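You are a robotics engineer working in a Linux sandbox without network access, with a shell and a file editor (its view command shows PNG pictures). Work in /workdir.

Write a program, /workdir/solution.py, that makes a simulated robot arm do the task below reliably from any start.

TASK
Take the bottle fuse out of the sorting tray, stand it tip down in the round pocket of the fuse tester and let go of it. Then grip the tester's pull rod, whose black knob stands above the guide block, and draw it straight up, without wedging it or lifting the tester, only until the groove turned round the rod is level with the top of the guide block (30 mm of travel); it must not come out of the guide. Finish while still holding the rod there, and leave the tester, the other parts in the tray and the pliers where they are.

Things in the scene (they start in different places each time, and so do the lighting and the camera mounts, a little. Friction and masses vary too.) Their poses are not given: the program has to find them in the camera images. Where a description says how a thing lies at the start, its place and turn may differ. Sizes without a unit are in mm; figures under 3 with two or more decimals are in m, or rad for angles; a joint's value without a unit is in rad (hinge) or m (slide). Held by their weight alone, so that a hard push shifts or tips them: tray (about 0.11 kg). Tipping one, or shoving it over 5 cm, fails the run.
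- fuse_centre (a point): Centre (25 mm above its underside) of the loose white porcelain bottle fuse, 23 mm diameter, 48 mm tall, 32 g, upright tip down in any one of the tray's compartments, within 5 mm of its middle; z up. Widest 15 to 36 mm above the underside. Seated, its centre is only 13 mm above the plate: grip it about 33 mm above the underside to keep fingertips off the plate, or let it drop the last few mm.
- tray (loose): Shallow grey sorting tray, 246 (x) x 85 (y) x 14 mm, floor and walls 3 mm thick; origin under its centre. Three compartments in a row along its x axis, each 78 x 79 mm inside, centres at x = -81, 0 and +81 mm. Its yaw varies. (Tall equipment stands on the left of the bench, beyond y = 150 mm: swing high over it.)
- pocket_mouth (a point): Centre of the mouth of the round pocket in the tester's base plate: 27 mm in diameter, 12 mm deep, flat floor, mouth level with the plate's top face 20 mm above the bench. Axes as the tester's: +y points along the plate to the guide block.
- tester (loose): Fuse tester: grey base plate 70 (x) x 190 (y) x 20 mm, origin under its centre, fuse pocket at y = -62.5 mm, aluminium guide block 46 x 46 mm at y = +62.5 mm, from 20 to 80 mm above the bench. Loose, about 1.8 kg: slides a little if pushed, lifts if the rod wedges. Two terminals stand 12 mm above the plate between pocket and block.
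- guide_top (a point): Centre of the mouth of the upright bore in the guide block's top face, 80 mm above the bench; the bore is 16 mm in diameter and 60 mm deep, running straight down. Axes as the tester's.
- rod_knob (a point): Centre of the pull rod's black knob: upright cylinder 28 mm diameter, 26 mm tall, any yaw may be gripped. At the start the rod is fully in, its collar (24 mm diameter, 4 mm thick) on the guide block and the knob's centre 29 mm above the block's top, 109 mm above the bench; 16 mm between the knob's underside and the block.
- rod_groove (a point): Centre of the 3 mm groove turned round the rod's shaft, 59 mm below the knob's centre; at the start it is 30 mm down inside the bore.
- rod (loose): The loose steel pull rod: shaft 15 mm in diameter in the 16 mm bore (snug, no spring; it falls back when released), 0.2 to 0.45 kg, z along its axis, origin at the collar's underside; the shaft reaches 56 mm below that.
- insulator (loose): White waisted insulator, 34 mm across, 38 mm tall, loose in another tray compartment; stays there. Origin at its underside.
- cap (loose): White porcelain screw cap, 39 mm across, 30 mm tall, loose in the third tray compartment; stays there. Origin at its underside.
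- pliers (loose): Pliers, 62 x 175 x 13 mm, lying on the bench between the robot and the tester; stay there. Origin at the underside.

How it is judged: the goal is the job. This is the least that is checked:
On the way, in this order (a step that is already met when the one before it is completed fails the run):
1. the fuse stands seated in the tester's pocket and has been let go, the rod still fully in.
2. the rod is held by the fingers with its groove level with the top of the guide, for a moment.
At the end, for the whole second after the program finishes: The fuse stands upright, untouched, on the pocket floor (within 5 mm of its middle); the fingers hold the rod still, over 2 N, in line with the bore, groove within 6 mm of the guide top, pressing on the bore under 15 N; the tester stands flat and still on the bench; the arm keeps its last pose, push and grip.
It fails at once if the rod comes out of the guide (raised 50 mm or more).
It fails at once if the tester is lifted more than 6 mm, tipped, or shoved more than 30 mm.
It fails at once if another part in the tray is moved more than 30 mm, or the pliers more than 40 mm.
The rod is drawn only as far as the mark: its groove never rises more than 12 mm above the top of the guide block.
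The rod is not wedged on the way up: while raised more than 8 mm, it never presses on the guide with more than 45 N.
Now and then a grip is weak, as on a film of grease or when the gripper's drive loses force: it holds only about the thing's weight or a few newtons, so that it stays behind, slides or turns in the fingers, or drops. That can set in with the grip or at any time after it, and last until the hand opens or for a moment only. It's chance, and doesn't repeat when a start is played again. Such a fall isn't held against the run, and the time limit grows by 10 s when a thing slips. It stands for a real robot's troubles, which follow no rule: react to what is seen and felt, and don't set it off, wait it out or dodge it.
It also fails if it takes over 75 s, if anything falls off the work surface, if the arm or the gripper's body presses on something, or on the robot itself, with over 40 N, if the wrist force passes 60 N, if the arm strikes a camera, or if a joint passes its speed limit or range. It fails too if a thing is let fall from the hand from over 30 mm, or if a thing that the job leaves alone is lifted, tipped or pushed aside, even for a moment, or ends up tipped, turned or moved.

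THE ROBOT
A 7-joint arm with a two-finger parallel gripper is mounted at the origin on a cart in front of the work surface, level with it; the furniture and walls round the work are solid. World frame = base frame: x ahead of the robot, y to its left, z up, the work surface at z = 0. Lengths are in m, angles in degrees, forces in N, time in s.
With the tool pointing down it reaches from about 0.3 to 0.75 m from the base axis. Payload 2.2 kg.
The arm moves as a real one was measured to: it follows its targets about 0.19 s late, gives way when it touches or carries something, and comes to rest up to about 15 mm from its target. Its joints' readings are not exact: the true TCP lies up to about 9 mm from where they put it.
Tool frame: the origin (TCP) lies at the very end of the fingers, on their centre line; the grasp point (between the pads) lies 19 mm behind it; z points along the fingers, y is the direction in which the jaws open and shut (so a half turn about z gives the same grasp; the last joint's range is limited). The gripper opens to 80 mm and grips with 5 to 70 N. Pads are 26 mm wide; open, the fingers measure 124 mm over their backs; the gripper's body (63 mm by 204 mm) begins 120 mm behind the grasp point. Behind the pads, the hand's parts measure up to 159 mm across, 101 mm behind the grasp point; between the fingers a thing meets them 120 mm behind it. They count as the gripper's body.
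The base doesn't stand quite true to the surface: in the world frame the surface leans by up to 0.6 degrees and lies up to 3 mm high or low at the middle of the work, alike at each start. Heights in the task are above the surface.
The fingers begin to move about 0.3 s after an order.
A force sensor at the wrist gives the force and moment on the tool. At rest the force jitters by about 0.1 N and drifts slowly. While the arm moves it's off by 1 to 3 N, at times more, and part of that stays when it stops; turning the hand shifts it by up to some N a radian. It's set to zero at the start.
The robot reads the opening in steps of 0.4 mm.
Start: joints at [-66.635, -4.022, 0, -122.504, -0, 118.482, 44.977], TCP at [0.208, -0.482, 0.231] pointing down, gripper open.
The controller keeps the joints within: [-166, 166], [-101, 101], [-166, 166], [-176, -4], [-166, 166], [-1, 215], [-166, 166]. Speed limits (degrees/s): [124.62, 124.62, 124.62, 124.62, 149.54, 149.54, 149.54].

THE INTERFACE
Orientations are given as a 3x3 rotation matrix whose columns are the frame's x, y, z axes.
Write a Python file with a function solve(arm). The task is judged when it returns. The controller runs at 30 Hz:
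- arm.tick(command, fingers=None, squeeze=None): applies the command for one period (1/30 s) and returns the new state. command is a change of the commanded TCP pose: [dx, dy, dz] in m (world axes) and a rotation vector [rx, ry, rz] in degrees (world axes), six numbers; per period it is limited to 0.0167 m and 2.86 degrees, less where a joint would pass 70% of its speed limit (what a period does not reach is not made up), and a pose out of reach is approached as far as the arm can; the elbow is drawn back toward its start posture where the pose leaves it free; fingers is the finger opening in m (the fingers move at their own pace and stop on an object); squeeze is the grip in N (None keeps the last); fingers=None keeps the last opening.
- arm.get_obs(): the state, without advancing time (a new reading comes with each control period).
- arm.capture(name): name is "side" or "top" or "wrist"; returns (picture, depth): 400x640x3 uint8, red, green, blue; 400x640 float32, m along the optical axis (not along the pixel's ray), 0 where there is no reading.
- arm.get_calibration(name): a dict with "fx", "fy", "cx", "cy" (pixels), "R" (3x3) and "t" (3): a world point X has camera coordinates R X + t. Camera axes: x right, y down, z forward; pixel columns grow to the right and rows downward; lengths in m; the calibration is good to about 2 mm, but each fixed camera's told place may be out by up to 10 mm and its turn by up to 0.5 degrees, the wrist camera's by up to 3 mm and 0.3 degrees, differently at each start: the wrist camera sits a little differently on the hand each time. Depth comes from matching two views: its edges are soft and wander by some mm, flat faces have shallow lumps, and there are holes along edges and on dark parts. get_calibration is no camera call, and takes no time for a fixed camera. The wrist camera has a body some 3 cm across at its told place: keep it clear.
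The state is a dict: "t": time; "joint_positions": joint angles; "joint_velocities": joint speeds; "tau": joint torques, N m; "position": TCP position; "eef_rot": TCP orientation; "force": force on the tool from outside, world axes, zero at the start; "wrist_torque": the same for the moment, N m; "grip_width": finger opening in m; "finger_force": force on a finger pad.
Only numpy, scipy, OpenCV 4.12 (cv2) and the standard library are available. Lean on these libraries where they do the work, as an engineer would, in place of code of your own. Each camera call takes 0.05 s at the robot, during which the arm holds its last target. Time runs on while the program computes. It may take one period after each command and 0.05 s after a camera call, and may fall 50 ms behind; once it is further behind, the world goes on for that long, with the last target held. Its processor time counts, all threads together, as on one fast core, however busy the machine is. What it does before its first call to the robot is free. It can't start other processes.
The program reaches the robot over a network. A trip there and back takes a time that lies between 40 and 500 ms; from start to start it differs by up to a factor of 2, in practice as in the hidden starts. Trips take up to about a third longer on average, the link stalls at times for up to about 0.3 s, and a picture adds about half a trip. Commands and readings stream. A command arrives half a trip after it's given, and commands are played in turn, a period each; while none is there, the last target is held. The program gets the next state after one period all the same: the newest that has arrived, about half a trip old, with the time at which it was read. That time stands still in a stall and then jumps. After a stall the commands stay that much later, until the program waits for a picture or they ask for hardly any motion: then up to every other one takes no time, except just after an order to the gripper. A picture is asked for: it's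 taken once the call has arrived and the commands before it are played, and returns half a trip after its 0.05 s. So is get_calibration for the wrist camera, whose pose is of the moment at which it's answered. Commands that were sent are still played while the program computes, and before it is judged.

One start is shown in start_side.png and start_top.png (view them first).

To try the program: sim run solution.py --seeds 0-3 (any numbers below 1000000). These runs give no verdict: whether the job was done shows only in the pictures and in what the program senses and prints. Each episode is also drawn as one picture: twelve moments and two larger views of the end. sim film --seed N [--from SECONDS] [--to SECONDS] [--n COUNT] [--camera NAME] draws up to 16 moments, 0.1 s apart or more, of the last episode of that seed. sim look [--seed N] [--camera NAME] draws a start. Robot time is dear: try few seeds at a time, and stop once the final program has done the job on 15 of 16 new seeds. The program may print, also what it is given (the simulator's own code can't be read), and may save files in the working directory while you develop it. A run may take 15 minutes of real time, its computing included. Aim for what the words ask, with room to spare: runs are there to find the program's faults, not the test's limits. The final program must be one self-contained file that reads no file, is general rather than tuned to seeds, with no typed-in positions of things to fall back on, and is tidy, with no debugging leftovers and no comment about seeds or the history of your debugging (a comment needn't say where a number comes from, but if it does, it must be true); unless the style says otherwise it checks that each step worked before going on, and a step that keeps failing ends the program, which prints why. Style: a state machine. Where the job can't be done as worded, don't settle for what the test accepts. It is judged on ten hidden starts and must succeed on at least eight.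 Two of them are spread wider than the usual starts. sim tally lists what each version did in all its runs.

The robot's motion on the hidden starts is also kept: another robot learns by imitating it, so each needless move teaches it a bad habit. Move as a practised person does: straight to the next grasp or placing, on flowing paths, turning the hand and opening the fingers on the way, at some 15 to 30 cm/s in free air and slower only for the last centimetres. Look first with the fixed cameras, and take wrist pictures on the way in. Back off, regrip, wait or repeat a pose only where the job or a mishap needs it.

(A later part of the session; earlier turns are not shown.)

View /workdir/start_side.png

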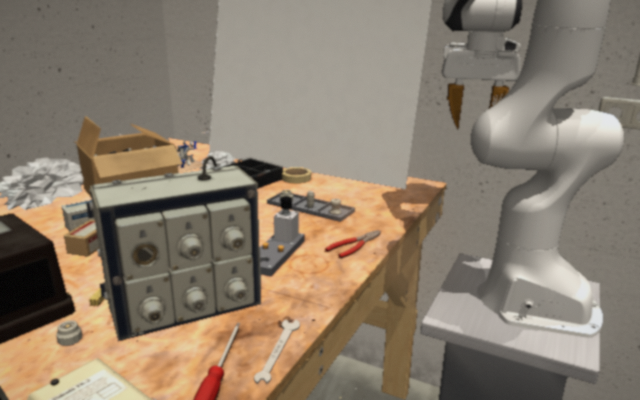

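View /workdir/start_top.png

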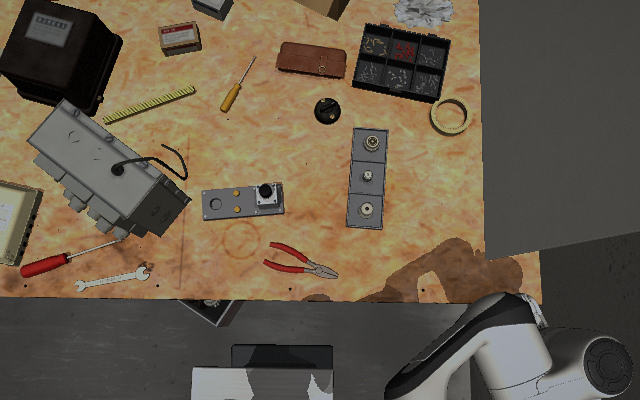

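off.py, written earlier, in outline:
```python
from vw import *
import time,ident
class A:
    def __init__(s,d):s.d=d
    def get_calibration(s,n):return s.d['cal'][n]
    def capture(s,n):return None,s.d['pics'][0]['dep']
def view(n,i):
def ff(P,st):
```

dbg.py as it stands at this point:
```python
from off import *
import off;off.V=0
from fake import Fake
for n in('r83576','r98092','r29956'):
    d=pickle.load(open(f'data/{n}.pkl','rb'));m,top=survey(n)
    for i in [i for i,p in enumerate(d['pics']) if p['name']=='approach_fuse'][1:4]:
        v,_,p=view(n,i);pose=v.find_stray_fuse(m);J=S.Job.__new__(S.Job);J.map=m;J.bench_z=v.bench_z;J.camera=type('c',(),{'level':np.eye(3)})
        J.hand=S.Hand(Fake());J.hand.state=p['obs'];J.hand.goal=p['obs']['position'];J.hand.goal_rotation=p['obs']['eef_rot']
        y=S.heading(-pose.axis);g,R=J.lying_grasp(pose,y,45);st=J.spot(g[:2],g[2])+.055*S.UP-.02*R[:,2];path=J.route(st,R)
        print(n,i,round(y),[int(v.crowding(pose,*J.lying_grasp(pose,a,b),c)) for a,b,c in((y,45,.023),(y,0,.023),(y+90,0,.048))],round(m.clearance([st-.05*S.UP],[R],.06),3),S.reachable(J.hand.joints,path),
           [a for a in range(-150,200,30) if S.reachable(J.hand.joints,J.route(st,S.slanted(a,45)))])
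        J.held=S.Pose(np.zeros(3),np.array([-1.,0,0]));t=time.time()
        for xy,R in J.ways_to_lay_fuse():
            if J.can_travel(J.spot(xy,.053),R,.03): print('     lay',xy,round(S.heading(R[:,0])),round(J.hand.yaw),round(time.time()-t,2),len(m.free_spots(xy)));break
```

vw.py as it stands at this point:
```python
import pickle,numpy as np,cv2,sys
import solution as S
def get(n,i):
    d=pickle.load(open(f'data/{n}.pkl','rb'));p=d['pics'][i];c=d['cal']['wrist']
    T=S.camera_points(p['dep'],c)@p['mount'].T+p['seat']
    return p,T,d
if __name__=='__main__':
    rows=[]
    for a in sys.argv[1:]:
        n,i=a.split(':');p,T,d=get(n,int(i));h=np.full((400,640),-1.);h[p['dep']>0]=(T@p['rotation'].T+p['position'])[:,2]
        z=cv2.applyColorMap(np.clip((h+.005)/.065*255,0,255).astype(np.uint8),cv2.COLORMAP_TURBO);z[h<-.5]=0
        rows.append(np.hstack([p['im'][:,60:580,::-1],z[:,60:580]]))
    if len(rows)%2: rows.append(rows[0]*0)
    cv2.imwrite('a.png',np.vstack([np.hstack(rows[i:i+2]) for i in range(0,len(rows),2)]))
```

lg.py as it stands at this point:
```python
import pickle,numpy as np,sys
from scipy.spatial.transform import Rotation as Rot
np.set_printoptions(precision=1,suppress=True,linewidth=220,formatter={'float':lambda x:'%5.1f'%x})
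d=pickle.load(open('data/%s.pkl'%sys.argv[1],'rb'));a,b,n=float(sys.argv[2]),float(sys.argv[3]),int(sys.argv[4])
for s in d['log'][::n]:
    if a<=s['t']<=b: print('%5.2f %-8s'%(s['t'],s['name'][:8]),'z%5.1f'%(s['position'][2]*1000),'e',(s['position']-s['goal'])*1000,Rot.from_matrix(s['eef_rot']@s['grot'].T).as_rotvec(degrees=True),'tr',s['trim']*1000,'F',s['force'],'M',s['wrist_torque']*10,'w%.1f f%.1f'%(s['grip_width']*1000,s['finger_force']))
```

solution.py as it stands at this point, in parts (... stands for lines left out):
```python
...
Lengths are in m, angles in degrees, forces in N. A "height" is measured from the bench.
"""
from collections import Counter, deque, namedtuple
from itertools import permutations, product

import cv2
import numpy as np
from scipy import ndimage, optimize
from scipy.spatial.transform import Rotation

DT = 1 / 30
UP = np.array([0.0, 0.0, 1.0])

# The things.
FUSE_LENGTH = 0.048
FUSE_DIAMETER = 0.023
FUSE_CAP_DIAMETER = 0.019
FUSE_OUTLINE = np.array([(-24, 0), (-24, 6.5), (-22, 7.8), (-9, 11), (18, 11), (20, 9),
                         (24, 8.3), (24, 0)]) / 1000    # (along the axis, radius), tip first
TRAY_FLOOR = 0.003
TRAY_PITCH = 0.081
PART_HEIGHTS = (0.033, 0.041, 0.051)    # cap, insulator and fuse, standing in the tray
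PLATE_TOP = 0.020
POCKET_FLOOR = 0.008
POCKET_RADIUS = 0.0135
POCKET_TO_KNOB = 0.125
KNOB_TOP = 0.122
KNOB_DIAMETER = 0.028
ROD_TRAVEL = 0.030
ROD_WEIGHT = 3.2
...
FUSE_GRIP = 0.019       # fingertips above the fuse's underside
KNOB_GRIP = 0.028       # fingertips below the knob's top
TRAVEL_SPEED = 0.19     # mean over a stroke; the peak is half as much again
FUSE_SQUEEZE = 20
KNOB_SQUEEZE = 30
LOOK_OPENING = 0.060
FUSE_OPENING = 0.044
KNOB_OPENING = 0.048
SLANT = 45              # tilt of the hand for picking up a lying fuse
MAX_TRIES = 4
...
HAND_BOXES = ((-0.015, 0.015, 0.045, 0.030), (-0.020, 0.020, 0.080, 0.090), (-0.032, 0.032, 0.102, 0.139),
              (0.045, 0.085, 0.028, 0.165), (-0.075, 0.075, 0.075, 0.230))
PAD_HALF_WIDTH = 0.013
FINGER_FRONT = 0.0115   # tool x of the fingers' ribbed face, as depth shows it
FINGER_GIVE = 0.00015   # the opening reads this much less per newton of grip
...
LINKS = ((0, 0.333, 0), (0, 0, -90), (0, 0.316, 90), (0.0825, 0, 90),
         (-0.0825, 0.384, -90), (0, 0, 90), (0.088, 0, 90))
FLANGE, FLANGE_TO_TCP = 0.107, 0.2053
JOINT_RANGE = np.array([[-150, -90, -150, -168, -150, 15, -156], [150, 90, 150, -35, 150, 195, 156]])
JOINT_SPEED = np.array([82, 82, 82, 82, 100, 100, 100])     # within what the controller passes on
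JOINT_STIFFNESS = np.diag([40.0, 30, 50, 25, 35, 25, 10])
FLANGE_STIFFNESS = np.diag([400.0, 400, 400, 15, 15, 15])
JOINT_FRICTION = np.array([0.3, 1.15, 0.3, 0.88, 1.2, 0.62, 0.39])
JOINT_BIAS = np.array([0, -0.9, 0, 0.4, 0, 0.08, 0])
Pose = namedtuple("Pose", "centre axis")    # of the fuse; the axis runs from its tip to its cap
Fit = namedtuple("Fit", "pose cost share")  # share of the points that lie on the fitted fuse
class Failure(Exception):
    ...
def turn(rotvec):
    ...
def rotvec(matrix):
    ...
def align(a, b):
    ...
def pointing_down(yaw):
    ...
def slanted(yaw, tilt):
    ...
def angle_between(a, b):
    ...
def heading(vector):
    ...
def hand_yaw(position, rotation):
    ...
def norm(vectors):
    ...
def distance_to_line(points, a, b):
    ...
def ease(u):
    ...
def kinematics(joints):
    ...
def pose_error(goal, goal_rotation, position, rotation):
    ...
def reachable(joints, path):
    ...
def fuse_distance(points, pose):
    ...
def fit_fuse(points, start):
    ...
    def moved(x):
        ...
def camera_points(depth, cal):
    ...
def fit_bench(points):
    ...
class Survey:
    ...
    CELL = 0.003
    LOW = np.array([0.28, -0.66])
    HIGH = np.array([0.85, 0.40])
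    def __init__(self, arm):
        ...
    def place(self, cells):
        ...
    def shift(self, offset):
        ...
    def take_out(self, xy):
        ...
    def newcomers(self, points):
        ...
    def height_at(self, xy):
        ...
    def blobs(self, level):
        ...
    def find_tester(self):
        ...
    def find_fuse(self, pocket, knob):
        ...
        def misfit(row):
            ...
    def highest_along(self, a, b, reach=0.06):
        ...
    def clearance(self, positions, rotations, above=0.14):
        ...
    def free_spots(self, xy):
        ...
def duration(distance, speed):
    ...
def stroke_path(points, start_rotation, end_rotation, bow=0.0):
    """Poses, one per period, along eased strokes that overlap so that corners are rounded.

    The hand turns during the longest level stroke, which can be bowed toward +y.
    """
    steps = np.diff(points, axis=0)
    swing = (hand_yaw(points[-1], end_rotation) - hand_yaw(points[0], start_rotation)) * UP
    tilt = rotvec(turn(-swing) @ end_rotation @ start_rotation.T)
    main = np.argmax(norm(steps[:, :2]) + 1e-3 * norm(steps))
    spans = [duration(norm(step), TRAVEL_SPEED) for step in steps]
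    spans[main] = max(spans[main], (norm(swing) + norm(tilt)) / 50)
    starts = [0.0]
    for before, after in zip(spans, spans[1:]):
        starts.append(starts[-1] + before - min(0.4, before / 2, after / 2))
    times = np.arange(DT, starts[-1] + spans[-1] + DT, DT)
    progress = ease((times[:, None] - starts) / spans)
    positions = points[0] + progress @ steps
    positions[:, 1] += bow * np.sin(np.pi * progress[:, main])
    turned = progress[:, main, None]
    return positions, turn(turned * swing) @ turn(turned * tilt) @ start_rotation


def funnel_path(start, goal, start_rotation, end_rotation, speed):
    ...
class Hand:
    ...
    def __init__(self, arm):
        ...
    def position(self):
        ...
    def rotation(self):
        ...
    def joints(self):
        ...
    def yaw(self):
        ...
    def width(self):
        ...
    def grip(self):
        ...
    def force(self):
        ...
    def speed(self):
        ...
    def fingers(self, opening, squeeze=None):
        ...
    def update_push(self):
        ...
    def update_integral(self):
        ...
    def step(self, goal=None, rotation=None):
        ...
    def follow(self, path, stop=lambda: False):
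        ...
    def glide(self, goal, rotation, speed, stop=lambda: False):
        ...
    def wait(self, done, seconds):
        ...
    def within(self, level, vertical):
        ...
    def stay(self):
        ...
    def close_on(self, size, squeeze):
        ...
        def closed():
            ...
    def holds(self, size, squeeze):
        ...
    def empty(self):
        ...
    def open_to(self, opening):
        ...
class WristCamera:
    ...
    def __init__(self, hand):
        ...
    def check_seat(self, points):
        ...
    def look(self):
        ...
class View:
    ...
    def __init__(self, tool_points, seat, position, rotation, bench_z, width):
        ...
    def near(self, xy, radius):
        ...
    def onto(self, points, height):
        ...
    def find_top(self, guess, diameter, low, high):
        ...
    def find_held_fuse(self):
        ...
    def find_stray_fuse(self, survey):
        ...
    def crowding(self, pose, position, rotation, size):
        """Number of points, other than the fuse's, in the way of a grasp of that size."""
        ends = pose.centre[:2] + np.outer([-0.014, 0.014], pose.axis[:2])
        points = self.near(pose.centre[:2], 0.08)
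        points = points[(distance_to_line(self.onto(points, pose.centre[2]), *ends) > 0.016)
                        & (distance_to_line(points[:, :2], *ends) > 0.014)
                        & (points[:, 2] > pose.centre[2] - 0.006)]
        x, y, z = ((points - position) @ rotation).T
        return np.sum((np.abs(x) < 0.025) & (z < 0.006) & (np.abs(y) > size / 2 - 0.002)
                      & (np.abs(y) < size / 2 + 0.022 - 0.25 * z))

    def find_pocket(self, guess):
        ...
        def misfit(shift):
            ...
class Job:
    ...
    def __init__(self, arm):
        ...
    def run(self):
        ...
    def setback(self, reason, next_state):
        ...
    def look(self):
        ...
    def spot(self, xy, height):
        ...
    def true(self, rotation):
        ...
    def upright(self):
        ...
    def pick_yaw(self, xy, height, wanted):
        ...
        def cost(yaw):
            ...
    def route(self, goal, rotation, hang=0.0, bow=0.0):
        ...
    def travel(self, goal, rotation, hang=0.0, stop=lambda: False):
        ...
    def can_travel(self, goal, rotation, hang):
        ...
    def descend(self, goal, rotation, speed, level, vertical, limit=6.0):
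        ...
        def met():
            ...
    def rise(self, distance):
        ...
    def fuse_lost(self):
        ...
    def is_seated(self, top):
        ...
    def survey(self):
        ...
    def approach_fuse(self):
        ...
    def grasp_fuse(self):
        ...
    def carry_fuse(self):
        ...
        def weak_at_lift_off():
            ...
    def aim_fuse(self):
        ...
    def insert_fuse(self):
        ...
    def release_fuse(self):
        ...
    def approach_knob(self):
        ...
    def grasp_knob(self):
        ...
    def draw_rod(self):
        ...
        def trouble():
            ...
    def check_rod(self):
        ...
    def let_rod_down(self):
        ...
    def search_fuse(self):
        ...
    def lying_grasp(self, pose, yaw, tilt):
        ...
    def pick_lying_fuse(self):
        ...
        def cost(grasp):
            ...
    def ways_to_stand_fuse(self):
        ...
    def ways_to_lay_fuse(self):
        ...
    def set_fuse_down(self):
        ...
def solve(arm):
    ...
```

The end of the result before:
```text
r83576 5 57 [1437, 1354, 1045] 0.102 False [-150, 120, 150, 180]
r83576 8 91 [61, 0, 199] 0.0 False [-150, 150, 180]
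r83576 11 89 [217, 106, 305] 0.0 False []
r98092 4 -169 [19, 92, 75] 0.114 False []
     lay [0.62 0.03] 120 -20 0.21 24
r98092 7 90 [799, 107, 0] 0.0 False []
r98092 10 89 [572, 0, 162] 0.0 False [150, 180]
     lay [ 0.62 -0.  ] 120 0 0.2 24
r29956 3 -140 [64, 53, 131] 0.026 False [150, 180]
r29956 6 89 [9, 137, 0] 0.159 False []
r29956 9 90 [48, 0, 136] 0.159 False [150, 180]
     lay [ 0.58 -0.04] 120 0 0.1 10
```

```bash
cd /workdir; python3 - <<'E'
s=open('solution.py').read()
a=s.index("        points = self.near(pose.centre[:2], 0.08)");b=s.index("        x, y, z = ((points - position) @ rotation).T\n        return np.sum")
s=s[:a]+'''        points = self.near(pose.centre[:2], 0.08)
        points = points[(distance_to_line(points[:, :2], *ends) > 0.016) & (points[:, 2] > pose.centre[2] - 0.006)]
        neighbours = spatial.KDTree(points).query_ball_point(points, 0.002, return_length=True)
        points = points[neighbours >= 10]   # the points smeared along depth edges are sparse
'''+s[b:]
s=s.replace("import ndimage, optimize","import ndimage, optimize, spatial")
open('solution.py','w').write(s)
E
cat > dbg2.py <<'E'
from off import *
j=np.array([-14,8,3,-131,-2.5,140,39.]);p,R,*_=S.kinematics(j)
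path=S.stroke_path(np.array([p,p-[0,0,.01]]),R,S.slanted(90,45))
for goal in zip(path[0][::4],path[1][::4]):
    position, rotation, J, _ = S.kinematics(j);inv=np.linalg.pinv(J)
    ch=np.degrees(inv@S.pose_error(*goal,position,rotation))+(np.eye(7)-inv@J)@(-.08*j*[0,0,1,0,1,0,0]);j=j+ch;print(ch*7.5,j)
E
python3 dbg2.py; OMP_NUM_THREADS=1 python3 dbg.py
```

```text
[ 0.99 -0.1  -1.   -0.18  0.26  0.24 -0.5 ] [ -13.87    7.99    2.87 -131.02   -2.47  140.03   38.93]
[ 0.07 -2.03 -0.42 -4.01  1.1   5.48 -8.17] [ -13.86    7.72    2.81 -131.56   -2.32  140.76   37.84]
[ -1.21  -4.38   0.31  -8.78   2.82  12.1  -18.63] [ -14.02    7.13    2.85 -132.73   -1.94  142.38   35.36]
[ -2.68  -6.08   1.03 -12.62   6.22  17.75 -29.78] [ -14.38    6.32    2.99 -134.41   -1.11  144.74   31.39]
[ -4.39  -6.94   1.82 -15.24  12.37  22.05 -42.61] [ -14.96    5.39    3.23 -136.44    0.53  147.68   25.71]
[ -6.25  -6.8    2.87 -16.26  22.56  24.28 -58.25] [ -15.8     4.49    3.61 -138.61    3.54  150.92   17.94]
[ -8.09  -5.58   4.38 -15.15  37.93  23.22 -77.61] [ -16.87    3.74    4.2  -140.63    8.6   154.02    7.59]
[ -9.7   -3.33   6.24 -11.21  57.73  17.16 -99.91] [ -18.17    3.3     5.03 -142.13   16.3   156.3    -5.73]
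[ -11.18   -0.31    7.21   -4.02   74.75    4.64 -119.14] [ -19.66    3.26    5.99 -142.66   26.26  156.92  -21.61]
[ -12.93    3.11    4.77    4.73   73.87  -12.72 -122.64] [ -21.38    3.67    6.63 -142.03   36.11  155.23  -37.97]
[ -14.65    6.72   -0.62   11.32   51.33  -28.61 -106.14] [ -23.34    4.57    6.54 -140.52   42.96  151.41  -52.12]
[-15.51  10.99  -4.38  15.98  25.87 -38.56 -84.09] [ -25.4     6.03    5.96 -138.39   46.41  146.27  -63.33]
[-15.49  15.78  -5.11  20.88   7.71 -43.65 -65.66] [ -27.47    8.14    5.28 -135.61   47.43  140.45  -72.09]
[-14.72  20.13  -3.89  25.76  -3.96 -45.29 -50.89] [ -29.43   10.82    4.76 -132.17   46.91  134.41  -78.87]
[-13.33  23.18  -1.73  29.63 -10.66 -44.27 -39.09] [ -31.21   13.91    4.53 -128.22   45.48  128.51  -84.08]
[-11.53  24.51   0.51  31.76 -13.89 -41.3  -29.58] [ -32.75   17.18    4.6  -123.99   43.63  123.    -88.03]
[ -9.53  24.05   2.31  31.73 -14.74 -36.9  -21.89] [ -34.02   20.39    4.91 -119.76   41.67  118.08  -90.95]
[ -7.53  21.9    3.43  29.4  -13.89 -31.33 -15.65] [ -35.02   23.31    5.36 -115.84   39.81  113.91  -93.03]
[ -5.7   18.18   3.86  24.73 -11.77 -24.66 -10.55] [ -35.78   25.73    5.88 -112.54   38.25  110.62  -94.44]
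[ -4.18  12.99   3.71  17.79  -8.67 -16.85  -6.27] [ -36.34   27.46    6.37 -110.17   37.09  108.37  -95.28]
[-2.97  6.46  3.12  8.79 -4.77 -7.86 -2.45] [ -36.73   28.32    6.79 -109.     36.45  107.33  -95.6 ]
r83576 5 57 [1128, 1055, 757] 0.102 False [-150, 120, 150, 180]
r83576 8 91 [0, 0, 2] 0.0 False [-150, 150, 180]
r83576 11 89 [172, 0, 237] 0.0 False []
r98092 4 -169 [0, 0, 0] 0.114 False []
     lay [0.62 0.03] 120 -20 0.21 24
r98092 7 90 [491, 0, 0] 0.0 False []
r98092 10 89 [442, 0, 0] 0.0 False [150, 180]
     lay [ 0.62 -0.  ] 120 0 0.21 24
r29956 3 -140 [0, 0, 0] 0.026 False [150, 180]
r29956 6 89 [0, 0, 0] 0.159 False []
r29956 9 90 [0, 0, 0] 0.159 False [150, 180]
     lay [ 0.58 -0.04] 120 0 0.11 10
```

```bash
cd /workdir; python3 - <<'E'
s=open('solution.py').read()
a="    spans[main] = max(spans[main], (norm(swing) + norm(tilt)) / 50)\n"
assert a in s
s=s.replace(a,"    both = min(norm(swing), norm(tilt))     # swinging while tilting spins the wrist joints fast\n    spans[main] = max(spans[main], (norm(swing) + norm(tilt) + 1.3 * both) / 50)\n")
open('solution.py','w').write(s)
E
OMP_NUM_THREADS=1 python3 dbg.py
(cat solution.py tail.py; echo "INJ=[('carry_fuse',24,7,.03),('draw_rod',18,5,.031)]"; cat inj.py) > dev.py; sim run dev.py --seeds 10-12
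```

```text
r83576 5 57 [1128, 1055, 757] 0.102 True [-150, 60, 90, 120, 150, 180]
     lay [ 0.49 -0.07] 60 3 0.1 19
r83576 8 91 [0, 0, 2] 0.0 True [-150, 90, 120, 150, 180]
     lay [0.52 0.08] 90 0 0.17 19
r83576 11 89 [172, 0, 237] 0.0 False []
r98092 4 -169 [0, 0, 0] 0.114 False [30, 60, 90]
     lay [0.62 0.09] 60 -20 0.16 24
r98092 7 90 [491, 0, 0] 0.0 False []
r98092 10 89 [442, 0, 0] 0.0 True [60, 90, 120, 150, 180]
     lay [ 0.62 -0.  ] 60 0 0.15 24
r29956 3 -140 [0, 0, 0] 0.026 False [90, 120, 150, 180]
     lay [ 0.49 -0.13] 90 -19 0.11 10
r29956 6 89 [0, 0, 0] 0.159 False []
r29956 9 90 [0, 0, 0] 0.159 True [60, 90, 120, 150, 180]
     lay [ 0.52 -0.1 ] 60 0 0.07 10
seed 10: ran (32.62 s, 0.9 s of it while the program computed)
  peaks (forces smoothed over 0.04 s; joint_speed as a share of its limit): {'wrist_N': 8.46, 'joint_speed': 0.45}
  printed:
       find_top [ 539.29 -322.67] -> [ 540.22 -328.84   50.45] hand [ 539.89 -323.82   80.96]
    INJECT carry_fuse
       find_held_fuse  -> None hand [ 451.05 -146.17   82.67]
    9.0 s: the fuse slipped out of the fingers
       find_stray_fuse  -> (array([ 461.8 , -127.54,   30.97]), array([ 0.8, -0.6,  0. ])) hand [ 451.97 -144.87   82.06]
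       find_top [ 461.8  -127.54] -> None hand [ 461.13 -131.73   84.55]
       find_stray_fuse  -> (array([ 465.76, -120.79,   30.98]), array([ 0.8 , -0.6 ,  0.02])) hand [ 461.13 -131.73   84.55]
       find_stray_fuse  -> (array([ 461.59, -127.34,   31.01]), array([ 0.8 , -0.6 ,  0.01])) hand [ 465.8  -121.34   96.28]
    20.5 s: the fuse was set down to be gripped anew
       find_top [552.44  -4.67] -> None hand [552.64  -4.24  91.29]
       find_stray_fuse  -> (array([553.43,  -5.22,  11.  ]), array([ 0.5 , -0.87,  0.01])) hand [552.64  -4.24  91.29]
       find_stray_fuse  -> (array([554.21,  -5.34,  10.92]), array([ 0.49, -0.87,  0.01])) hand [552.73  -5.11  86.15]
    24.8 s: the fingers got no hold of the lying fuse
       find_top [553.43  -5.22] -> None hand [554.73  -6.87  85.57]
       find_stray_fuse  -> (array([553.14,  -5.16,  10.92]), array([ 0.51, -0.86,  0.01])) hand [554.73  -6.87  85.57]
       find_stray_fuse  -> (array([553.74,  -4.92,  10.99]), array([ 0.5 , -0.87,  0.02])) hand [552.95  -6.54  78.64]
    survey@0.0 approach_fuse@0.0 grasp_fuse@3.5 carry_fuse@5.4 aim_fuse@6.9 search_fuse@9.0 approach_fuse@9.2 pick_lying_fuse@9.9 set_fuse_down@15.0 approach_fuse@20.5 pick_lying_fuse@21.6 approach_fuse@24.8 pick_lying_fuse@26.0 set_fuse_down@30.4 end@30.4
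    Stopped: there is no place within reach to set the fuse down
    r83576
seed 11: ran (43.5 s, 1.31 s of it while the program computed)
  peaks (forces smoothed over 0.04 s; joint_speed as a share of its limit): {'wrist_N': 9.76, 'joint_speed': 0.45}
  printed:
       find_top [ 555.6  -294.18] -> [ 566.45 -296.24   50.21] hand [ 554.94 -295.07   81.88]
    INJECT carry_fuse
       find_held_fuse  -> None hand [ 648.09 -175.38   79.69]
    8.5 s: the fuse slipped out of the fingers
       find_stray_fuse  -> (array([ 537.76, -336.9 ,    4.18]), array([-0.94,  0.34, -0.05])) hand [ 647.53 -177.44   79.65]
       find_top [ 537.76 -336.9 ] -> None hand [ 539.62 -338.23   87.92]
       find_stray_fuse  -> (array([ 423.69, -237.92,   13.37]), array([-0.33, -0.19,  0.93])) hand [ 539.62 -338.23   87.92]
    15.3 s: the fingers got no firm hold of the fuse
       find_top [ 423.69 -237.92] -> None hand [ 423.43 -237.41   92.97]
       find_stray_fuse  -> (array([ 417.52, -226.91,   23.09]), array([-0.43,  0.9 , -0.04])) hand [ 423.43 -237.41   92.97]
       find_stray_fuse  -> (array([ 539.34, -317.79,    5.97]), array([-0.94,  0.33, -0.04])) hand [ 417.43 -229.02   84.5 ]
    23.6 s: the fingers got no hold of the lying fuse
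       find_top [ 417.52 -226.91] -> None hand [ 417.84 -228.01   89.05]
       find_stray_fuse  -> (array([ 491.85, -285.38,   29.17]), array([-0.78, -0.6 , -0.2 ])) hand [ 417.84 -228.01   89.05]
       find_stray_fuse  -> (array([ 645.13, -129.52,   10.66]), array([0.98, 0.19, 0.04])) hand [ 490.14 -284.92   88.8 ]
    31.5 s: the fingers got no hold of the lying fuse
       find_top [ 491.85 -285.38] -> None hand [ 492.38 -284.42   91.67]
       find_stray_fuse  -> (array([ 646.67, -129.01,   10.67]), array([0.99, 0.15, 0.01])) hand [ 492.38 -284.42   91.67]
       find_stray_fuse  -> (array([ 647.65, -127.9 ,   10.72]), array([0.99, 0.15, 0.02])) hand [ 646.19 -129.47   73.42]
    37.5 s: the fingers got no hold of the lying fuse
       find_top [ 646.67 -129.01] -> None hand [ 647.18 -129.89   90.52]
       find_stray_fuse  -> (array([ 647.9 , -127.84,   10.74]), array([0.99, 0.15, 0.02])) hand [ 647.18 -129.89   90.52]
       find_stray_fuse  -> (array([ 647.28, -127.7 ,   10.69]), array([0.99, 0.17, 0.02])) hand [ 646.66 -129.55   86.61]
    41.6 s: the fingers got no hold of the lying fuse
    survey@0.0 approach_fuse@0.0 grasp_fuse@3.3 carry_fuse@5.6 aim_fuse@6.7 search_fuse@8.5 approach_fuse@8.7 grasp_fuse@10.4 approach_fuse@15.3 pick_lying_fuse@16.8 approach_fuse@23.6 pick_lying_fuse@24.7 approach_fuse@31.5 pick_lying_fuse@32.5 approach_fuse@37.5 pick_lying_fuse@38.5 end@41.6
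    Stopped: the fingers got no hold of the lying fuse, 4 times
    r98092
seed 12: ran (29.59 s, 0.82 s of it while the program computed)
  peaks (forces smoothed over 0.04 s; joint_speed as a share of its limit): {'wrist_N': 6.3, 'joint_speed': 0.47}
  printed:
       find_top [ 403.98 -235.66] -> [ 404.28 -247.73   50.38] hand [ 403.25 -234.98   81.55]
    INJECT carry_fuse
    7.2 s: the fuse slipped out of the fingers
       find_stray_fuse  -> (array([ 478.81, -127.03,   10.54]), array([0.34, 0.94, 0.04])) hand [544.17 -16.98 142.71]
       find_top [ 478.81 -127.03] -> None hand [ 480.22 -129.29   89.1 ]
       find_stray_fuse  -> (array([ 479.79, -127.52,   10.56]), array([0.36, 0.93, 0.03])) hand [ 480.22 -129.29   89.1 ]
       find_stray_fuse  -> (array([ 479.19, -128.56,   10.4 ]), array([0.33, 0.94, 0.03])) hand [ 480.85 -126.74   76.85]
    22.2 s: the fuse was set down to be gripped anew
       find_top [ 491.79 -130.58] -> None hand [ 493.37 -130.83   90.08]
       find_stray_fuse  -> (array([ 491.4 , -131.27,   10.44]), array([-0.52, -0.85,  0.05])) hand [ 493.37 -130.83   90.08]
       find_stray_fuse  -> (array([ 491.15, -131.05,   10.49]), array([-0.58, -0.81,  0.05])) hand [ 490.85 -130.89   83.69]
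    survey@0.0 approach_fuse@0.0 grasp_fuse@2.7 carry_fuse@4.7 search_fuse@7.2 approach_fuse@7.5 pick_lying_fuse@9.0 set_fuse_down@14.9 approach_fuse@22.2 pick_lying_fuse@23.3 set_fuse_down@27.5 end@27.5
    Stopped: there is no place within reach to set the fuse down
    r29956
seed 10 drawn, picture: /workdir/pics/film_26_10.png
seed 11 drawn, picture: /workdir/pics/film_26_11.png
seed 12 drawn, picture: /workdir/pics/film_26_12.png
3 run
```

```bash
cd /workdir; python3 vw.py r98092:3 r98092:4 r98092:5 r98092:7 r83576:4 r83576:5; python3 lg.py r98092 34.3 37 3; python3 lg.py r83576 22.8 24.4 3;python3 lg.py r83576 28.5 30.4 3
```

View /workdir/a.png

```text
34.38 pick_lyi z137.3 e [-10.1   2.5  51.4] [  0.2  -0.1   1.0] tr [  1.8  -5.5  -0.2] F [ -0.2   0.6   1.8] M [  1.5  -1.4   0.0] w60.0 f0.0
34.48 pick_lyi z119.4 e [ -5.6   4.9  37.9] [  0.2  -0.1   0.2] tr [  1.4  -5.7  -0.3] F [ -0.9   1.0   0.8] M [  1.2  -1.2  -0.1] w60.0 f0.0
34.58 pick_lyi z100.5 e [ -3.7   3.4  19.1] [  0.2   0.1  -0.2] tr [  5.0  -5.9   0.7] F [ -1.0   0.2  -0.0] M [  0.5  -1.1  -0.1] w60.0 f0.0
34.68 pick_lyi z 85.3 e [ -3.2   0.9   3.9] [  0.2   0.2  -0.3] tr [  0.7  -4.4   5.1] F [ -0.5   1.4  -0.9] M [  0.0  -0.7   0.0] w60.0 f0.0
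34.73 pick_lyi z 81.0 e [ -3.2   0.3  -0.4] [  0.2   0.3  -0.4] tr [ -1.6  -3.7   7.2] F [ -0.5   0.7  -1.7] M [ -0.0  -0.9  -0.1] w60.0 f0.0
34.73 pick_lyi z 81.0 e [ -3.2   0.3  -0.4] [  0.2   0.3  -0.4] tr [ -1.9  -3.6   7.5] F [ -0.5   0.7  -1.7] M [ -0.0  -0.9  -0.1] w60.0 f0.0
34.98 pick_lyi z 78.1 e [ -1.8  -0.4  -3.4] [  0.2   0.2  -0.4] tr [ -1.6  -3.8   6.7] F [  0.2   0.2   0.3] M [  0.3  -0.7   0.0] w60.0 f0.0
35.50 pick_lyi z 80.6 e [ -0.5  -0.3  -0.3] [  0.2  -0.1  -0.4] tr [  0.4  -4.2   4.5] F [ -0.4   0.3  -0.0] M [  0.4  -0.7   0.0] w60.0 f0.0
35.61 pick_lyi z 80.5 e [ -0.6  -0.3   1.5] [  0.2  -0.0  -0.4] tr [  2.8  -4.6   2.5] F [ -0.4   0.2  -0.0] M [  0.2  -0.8   0.0] w60.0 f0.0
35.72 pick_lyi z 80.5 e [ -0.7  -0.6   4.2] [  0.2  -0.0  -0.4] tr [  4.5  -4.8   1.0] F [ -0.5   0.3   0.2] M [  0.4  -0.7  -0.1] w60.0 f0.0
35.82 pick_lyi z 80.6 e [ -0.9  -0.8   7.9] [  0.1   0.0  -0.4] tr [  3.5  -4.1   0.5] F [ -0.4   0.1   0.3] M [  0.3  -0.6  -0.1] w60.3 f0.0
35.92 pick_lyi z 80.1 e [ -1.2  -1.1  11.8] [  0.1   0.1  -0.3] tr [  2.4  -3.2   0.2] F [ -0.3   0.1   0.6] M [  0.3  -0.6  -0.0] w63.5 f0.0
36.01 pick_lyi z 78.6 e [ -1.1  -1.1  15.2] [  0.1   0.2  -0.3] tr [  2.3  -2.9   0.2] F [ -0.2  -0.4   0.2] M [  0.3  -0.7  -0.1] w63.9 f0.0
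36.12 pick_lyi z 74.8 e [ -1.0  -0.9  16.9] [  0.1   0.2  -0.3] tr [  2.2  -3.0   0.2] F [ -0.3  -0.6   0.8] M [  0.4  -0.8  -0.0] w63.9 f0.0
36.20 pick_lyi z 70.7 e [ -1.3  -0.7  18.6] [  0.1   0.2  -0.2] tr [  2.5  -3.1   0.2] F [ -0.8   0.1   0.4] M [  0.5  -0.6  -0.1] w63.9 f0.0
36.30 pick_lyi z 65.3 e [ -1.6  -0.5  19.0] [  0.1   0.2  -0.2] tr [  3.7  -3.2   0.4] F [ -0.0   0.5   0.1] M [  0.4  -0.7  -0.1] w63.9 f0.0
36.42 pick_lyi z 58.6 e [ -1.7  -0.5  18.4] [  0.0   0.1  -0.2] tr [  4.6  -2.9   0.6] F [ -0.1   0.0  -0.2] M [  0.3  -0.6  -0.1] w63.9 f0.0
36.51 pick_lyi z 53.4 e [ -1.6  -0.4  19.0] [  0.0   0.1  -0.2] tr [  4.5  -2.4   0.5] F [ -0.6   0.5   0.1] M [  0.3  -0.5   0.1] w63.9 f0.0
36.62 pick_lyi z 47.2 e [ -1.1  -0.5  18.5] [  0.0   0.1  -0.1] tr [  3.7  -2.2   0.4] F [ -0.8  -0.4   0.3] M [  0.3  -0.7  -0.0] w63.9 f0.0
36.71 pick_lyi z 41.8 e [ -0.8  -0.3  18.5] [  0.0   0.1  -0.1] tr [  3.5  -2.5   0.4] F [ -0.4  -0.3   0.3] M [  0.4  -0.7  -0.0] w63.9 f0.0
36.81 pick_lyi z 35.9 e [ -0.6  -0.3  17.4] [  0.1   0.1  -0.1] tr [  3.6  -2.7   0.4] F [ -0.4  -1.6  -0.2] M [  0.4  -0.6  -0.0] w63.9 f0.0
36.92 pick_lyi z 29.6 e [ -0.6  -0.5  15.3] [  0.0   0.1  -0.1] tr [  4.3  -2.3   0.5] F [ -0.2  -0.8  -0.5] M [  0.3  -0.6  -0.1] w63.9 f0.0
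22.83 pick_lyi z 76.2 e [ -0.7   0.1  12.3] [  0.1   0.1  -0.0] tr [  4.6  -2.7  -0.4] F [ -0.2  -0.2   0.4] M [  0.5  -0.2   0.1] w52.4 f0.0
22.93 pick_lyi z 74.5 e [ -0.2   0.2  15.5] [  0.1   0.0  -0.0] tr [  4.5  -2.7  -0.4] F [ -0.3  -0.3   0.0] M [  0.4  -0.1   0.1] w42.7 f0.0
23.03 pick_lyi z 71.2 e [  0.2   0.1  17.6] [  0.1  -0.0  -0.0] tr [  4.4  -2.7  -0.4] F [ -0.1  -0.4   1.0] M [  0.4  -0.2   0.2] w39.5 f0.0
23.13 pick_lyi z 66.8 e [  0.5   0.0  18.9] [  0.1  -0.0  -0.0] tr [  4.4  -2.5  -0.4] F [ -0.1  -0.4   0.9] M [  0.5  -0.2   0.2] w39.1 f0.0
23.23 pick_lyi z 61.6 e [  0.5  -0.0  19.6] [  0.1  -0.0  -0.0] tr [  4.3  -2.3  -0.4] F [ -0.5  -0.6   0.6] M [  0.5  -0.1   0.2] w39.1 f0.0
23.33 pick_lyi z 56.1 e [  0.4  -0.0  20.1] [  0.1   0.0  -0.0] tr [  4.3  -2.2  -0.4] F [ -0.0  -1.5   0.6] M [  0.5  -0.1   0.2] w39.1 f0.0
23.43 pick_lyi z 50.9 e [  0.4   0.1  20.8] [  0.1   0.0  -0.0] tr [  4.2  -2.5  -0.4] F [ -0.3  -0.2   0.2] M [  0.5  -0.1   0.2] w39.1 f0.0
23.53 pick_lyi z 44.6 e [  0.4   0.2  20.3] [  0.1   0.0  -0.0] tr [  4.2  -2.5  -0.4] F [ -0.3   0.1   0.4] M [  0.5  -0.2   0.2] w39.1 f0.0
23.62 pick_lyi z 39.7 e [  0.4   0.1  21.0] [  0.1   0.0  -0.0] tr [  4.2  -2.5  -0.3] F [  0.2  -0.8   0.6] M [  0.4  -0.1   0.1] w39.1 f0.0
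23.73 pick_lyi z 33.1 e [  0.3  -0.1  19.6] [  0.1   0.0  -0.0] tr [  4.6  -2.2  -0.3] F [  0.1   0.1   0.3] M [  0.5  -0.1   0.0] w39.1 f0.0
23.82 pick_lyi z 28.1 e [  0.3  -0.1  19.2] [  0.1   0.0  -0.0] tr [  5.1  -1.7  -0.2] F [ -0.4  -0.1  -0.4] M [  0.4  -0.2   0.1] w39.1 f0.0
23.93 pick_lyi z 22.2 e [  0.3  -0.0  17.4] [  0.1   0.0  -0.1] tr [  5.4  -1.6  -0.1] F [  0.0   0.1  -0.2] M [  0.6  -0.1   0.1] w39.1 f0.0
24.03 pick_lyi z 16.9 e [  0.3   0.1  15.4] [  0.1   0.0  -0.0] tr [  5.9  -1.8  -0.1] F [  0.4  -0.6   0.1] M [  0.5  -0.2   0.1] w39.1 f0.0
24.12 pick_lyi z 12.3 e [  0.2   0.3  13.3] [  0.1   0.0  -0.0] tr [  6.3  -2.1  -0.1] F [ -0.1  -0.0   0.3] M [  0.5  -0.1   0.2] w39.1 f0.0
24.23 pick_lyi z  7.8 e [  0.0   0.4  10.3] [  0.1   0.0  -0.0] tr [  6.8  -2.2  -0.0] F [ -0.4   0.2   0.2] M [  0.6  -0.1   0.1] w39.1 f0.0
24.33 pick_lyi z  4.6 e [  0.1   0.4   7.5] [  0.1  -0.0  -0.0] tr [  6.9  -2.1  -0.0] F [ -4.0  -0.3  11.1] M [  1.5  12.2   0.0] w39.1 f5.9
28.52 pick_lyi z 22.7 e [  0.3   0.2  21.6] [ -0.0  -0.0   0.1] tr [  5.4   0.8  -0.4] F [  0.7  -0.2   0.7] M [  0.4  -0.1   0.1] w39.1 f0.0
28.62 pick_lyi z 18.5 e [  0.3   0.4  18.5] [  0.0  -0.0   0.1] tr [  6.0   0.7  -0.6] F [  0.3  -0.4   0.1] M [  0.6  -0.1  -0.0] w39.1 f0.0
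28.72 pick_lyi z 13.6 e [  0.1   0.6  13.6] [  0.0  -0.0   0.1] tr [  6.4   0.7  -0.8] F [ -0.2  -0.0  -0.1] M [  0.5  -0.3   0.1] w39.1 f0.0
28.82 pick_lyi z  8.8 e [ -0.1   0.8   8.9] [  0.1   0.0   0.1] tr [  6.7   0.7  -1.0] F [  0.1  -0.6  -0.0] M [  0.5  -0.2   0.2] w39.1 f0.0
28.92 pick_lyi z  4.9 e [ -0.4   0.8   5.0] [  0.0   0.0   0.1] tr [  7.0   1.0  -1.3] F [ -1.0  -0.5   6.5] M [  0.8   2.9   0.1] w39.1 f3.8
29.02 pick_lyi z  4.9 e [  0.2   0.0   0.3] [  0.0  -0.0   0.1] tr [  3.4   1.4   1.0] F [ -2.8  -0.3   6.0] M [  0.6   7.8   0.1] w39.1 f3.3
29.12 pick_lyi z  4.9 e [  0.2   0.0   0.3] [  0.0  -0.0   0.1] tr [  2.5   1.6   1.7] F [ -2.8  -0.4   6.1] M [  0.6   8.3   0.0] w39.1 f3.0
29.15 pick_lyi z  4.9 e [  0.2   0.0   0.3] [  0.0  -0.0   0.1] tr [  2.3   1.6   1.8] F [ -2.7  -0.2   6.1] M [  0.7   8.0  -0.0] w39.1 f3.1
29.32 pick_lyi z  4.9 e [  0.2   0.0   0.3] [  0.0  -0.0   0.1] tr [  2.3   1.6   1.7] F [ -2.8  -0.3   6.3] M [  0.8   8.0   0.1] w39.1 f3.1
29.42 pick_lyi z  5.0 e [  0.2   0.0   0.3] [  0.0  -0.0   0.1] tr [  2.3   1.6   1.8] F [ -2.8  -0.4   5.7] M [  0.4   8.3   0.0] w39.1 f2.9
29.51 pick_lyi z  5.1 e [  0.3   0.1   0.4] [  0.0  -0.0   0.1] tr [  2.4   1.6   1.6] F [ -2.7  -0.5   4.8] M [ -0.1   8.1   0.1] w39.1 f2.4
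29.61 pick_lyi z  5.1 e [  0.3   0.1   0.4] [  0.0  -0.0   0.1] tr [  2.4   1.6   1.5] F [ -2.0  -0.4   4.3] M [  0.4   6.0   0.1] w38.8 f2.3
29.72 pick_lyi z  5.2 e [  0.4   0.2   0.5] [  0.0  -0.1   0.2] tr [  2.1   1.6   1.5] F [ -0.3  -0.5   2.7] M [  0.3   0.1   0.2] w30.5 f1.4
29.81 pick_lyi z  5.2 e [  0.4   0.2   0.5] [  0.0  -0.1   0.2] tr [  2.2   1.6   1.4] F [ -0.2  -0.4   2.7] M [  0.6  -0.0   0.1] w21.5 f1.6
29.92 pick_lyi z  5.2 e [  0.4   0.2   0.5] [  0.0  -0.1   0.2] tr [  2.1   1.5   1.3] F [ -0.3  -0.4   2.8] M [  0.3   0.2   0.2] w19.4 f20.6
30.02 pick_lyi z  5.2 e [  0.4   0.2  -1.9] [  0.0  -0.1   0.2] tr [ -0.4   1.6   3.8] F [ -0.4  -0.5   2.8] M [  0.2   0.2   0.2] w19.4 f20.6
30.12 pick_lyi z  5.1 e [  0.3   0.3 -12.5] [  0.0  -0.1   0.2] tr [ -2.6   2.0   5.4] F [ -0.3  -0.5   2.9] M [  0.3   0.1   0.2] w19.4 f20.6
30.22 pick_lyi z  5.2 e [  0.4   0.2 -27.0] [  0.0  -0.1   0.2] tr [ -3.9   2.7   5.5] F [ -0.3  -0.5   2.8] M [  0.4   0.1   0.2] w19.4 f20.6
30.32 pick_lyi z  5.2 e [  0.4   0.3 -40.7] [  0.0  -0.1   0.2] tr [ -4.9   3.5   5.4] F [ -0.3  -0.5   2.9] M [  0.4   0.2   0.1] w19.4 f20.6
```

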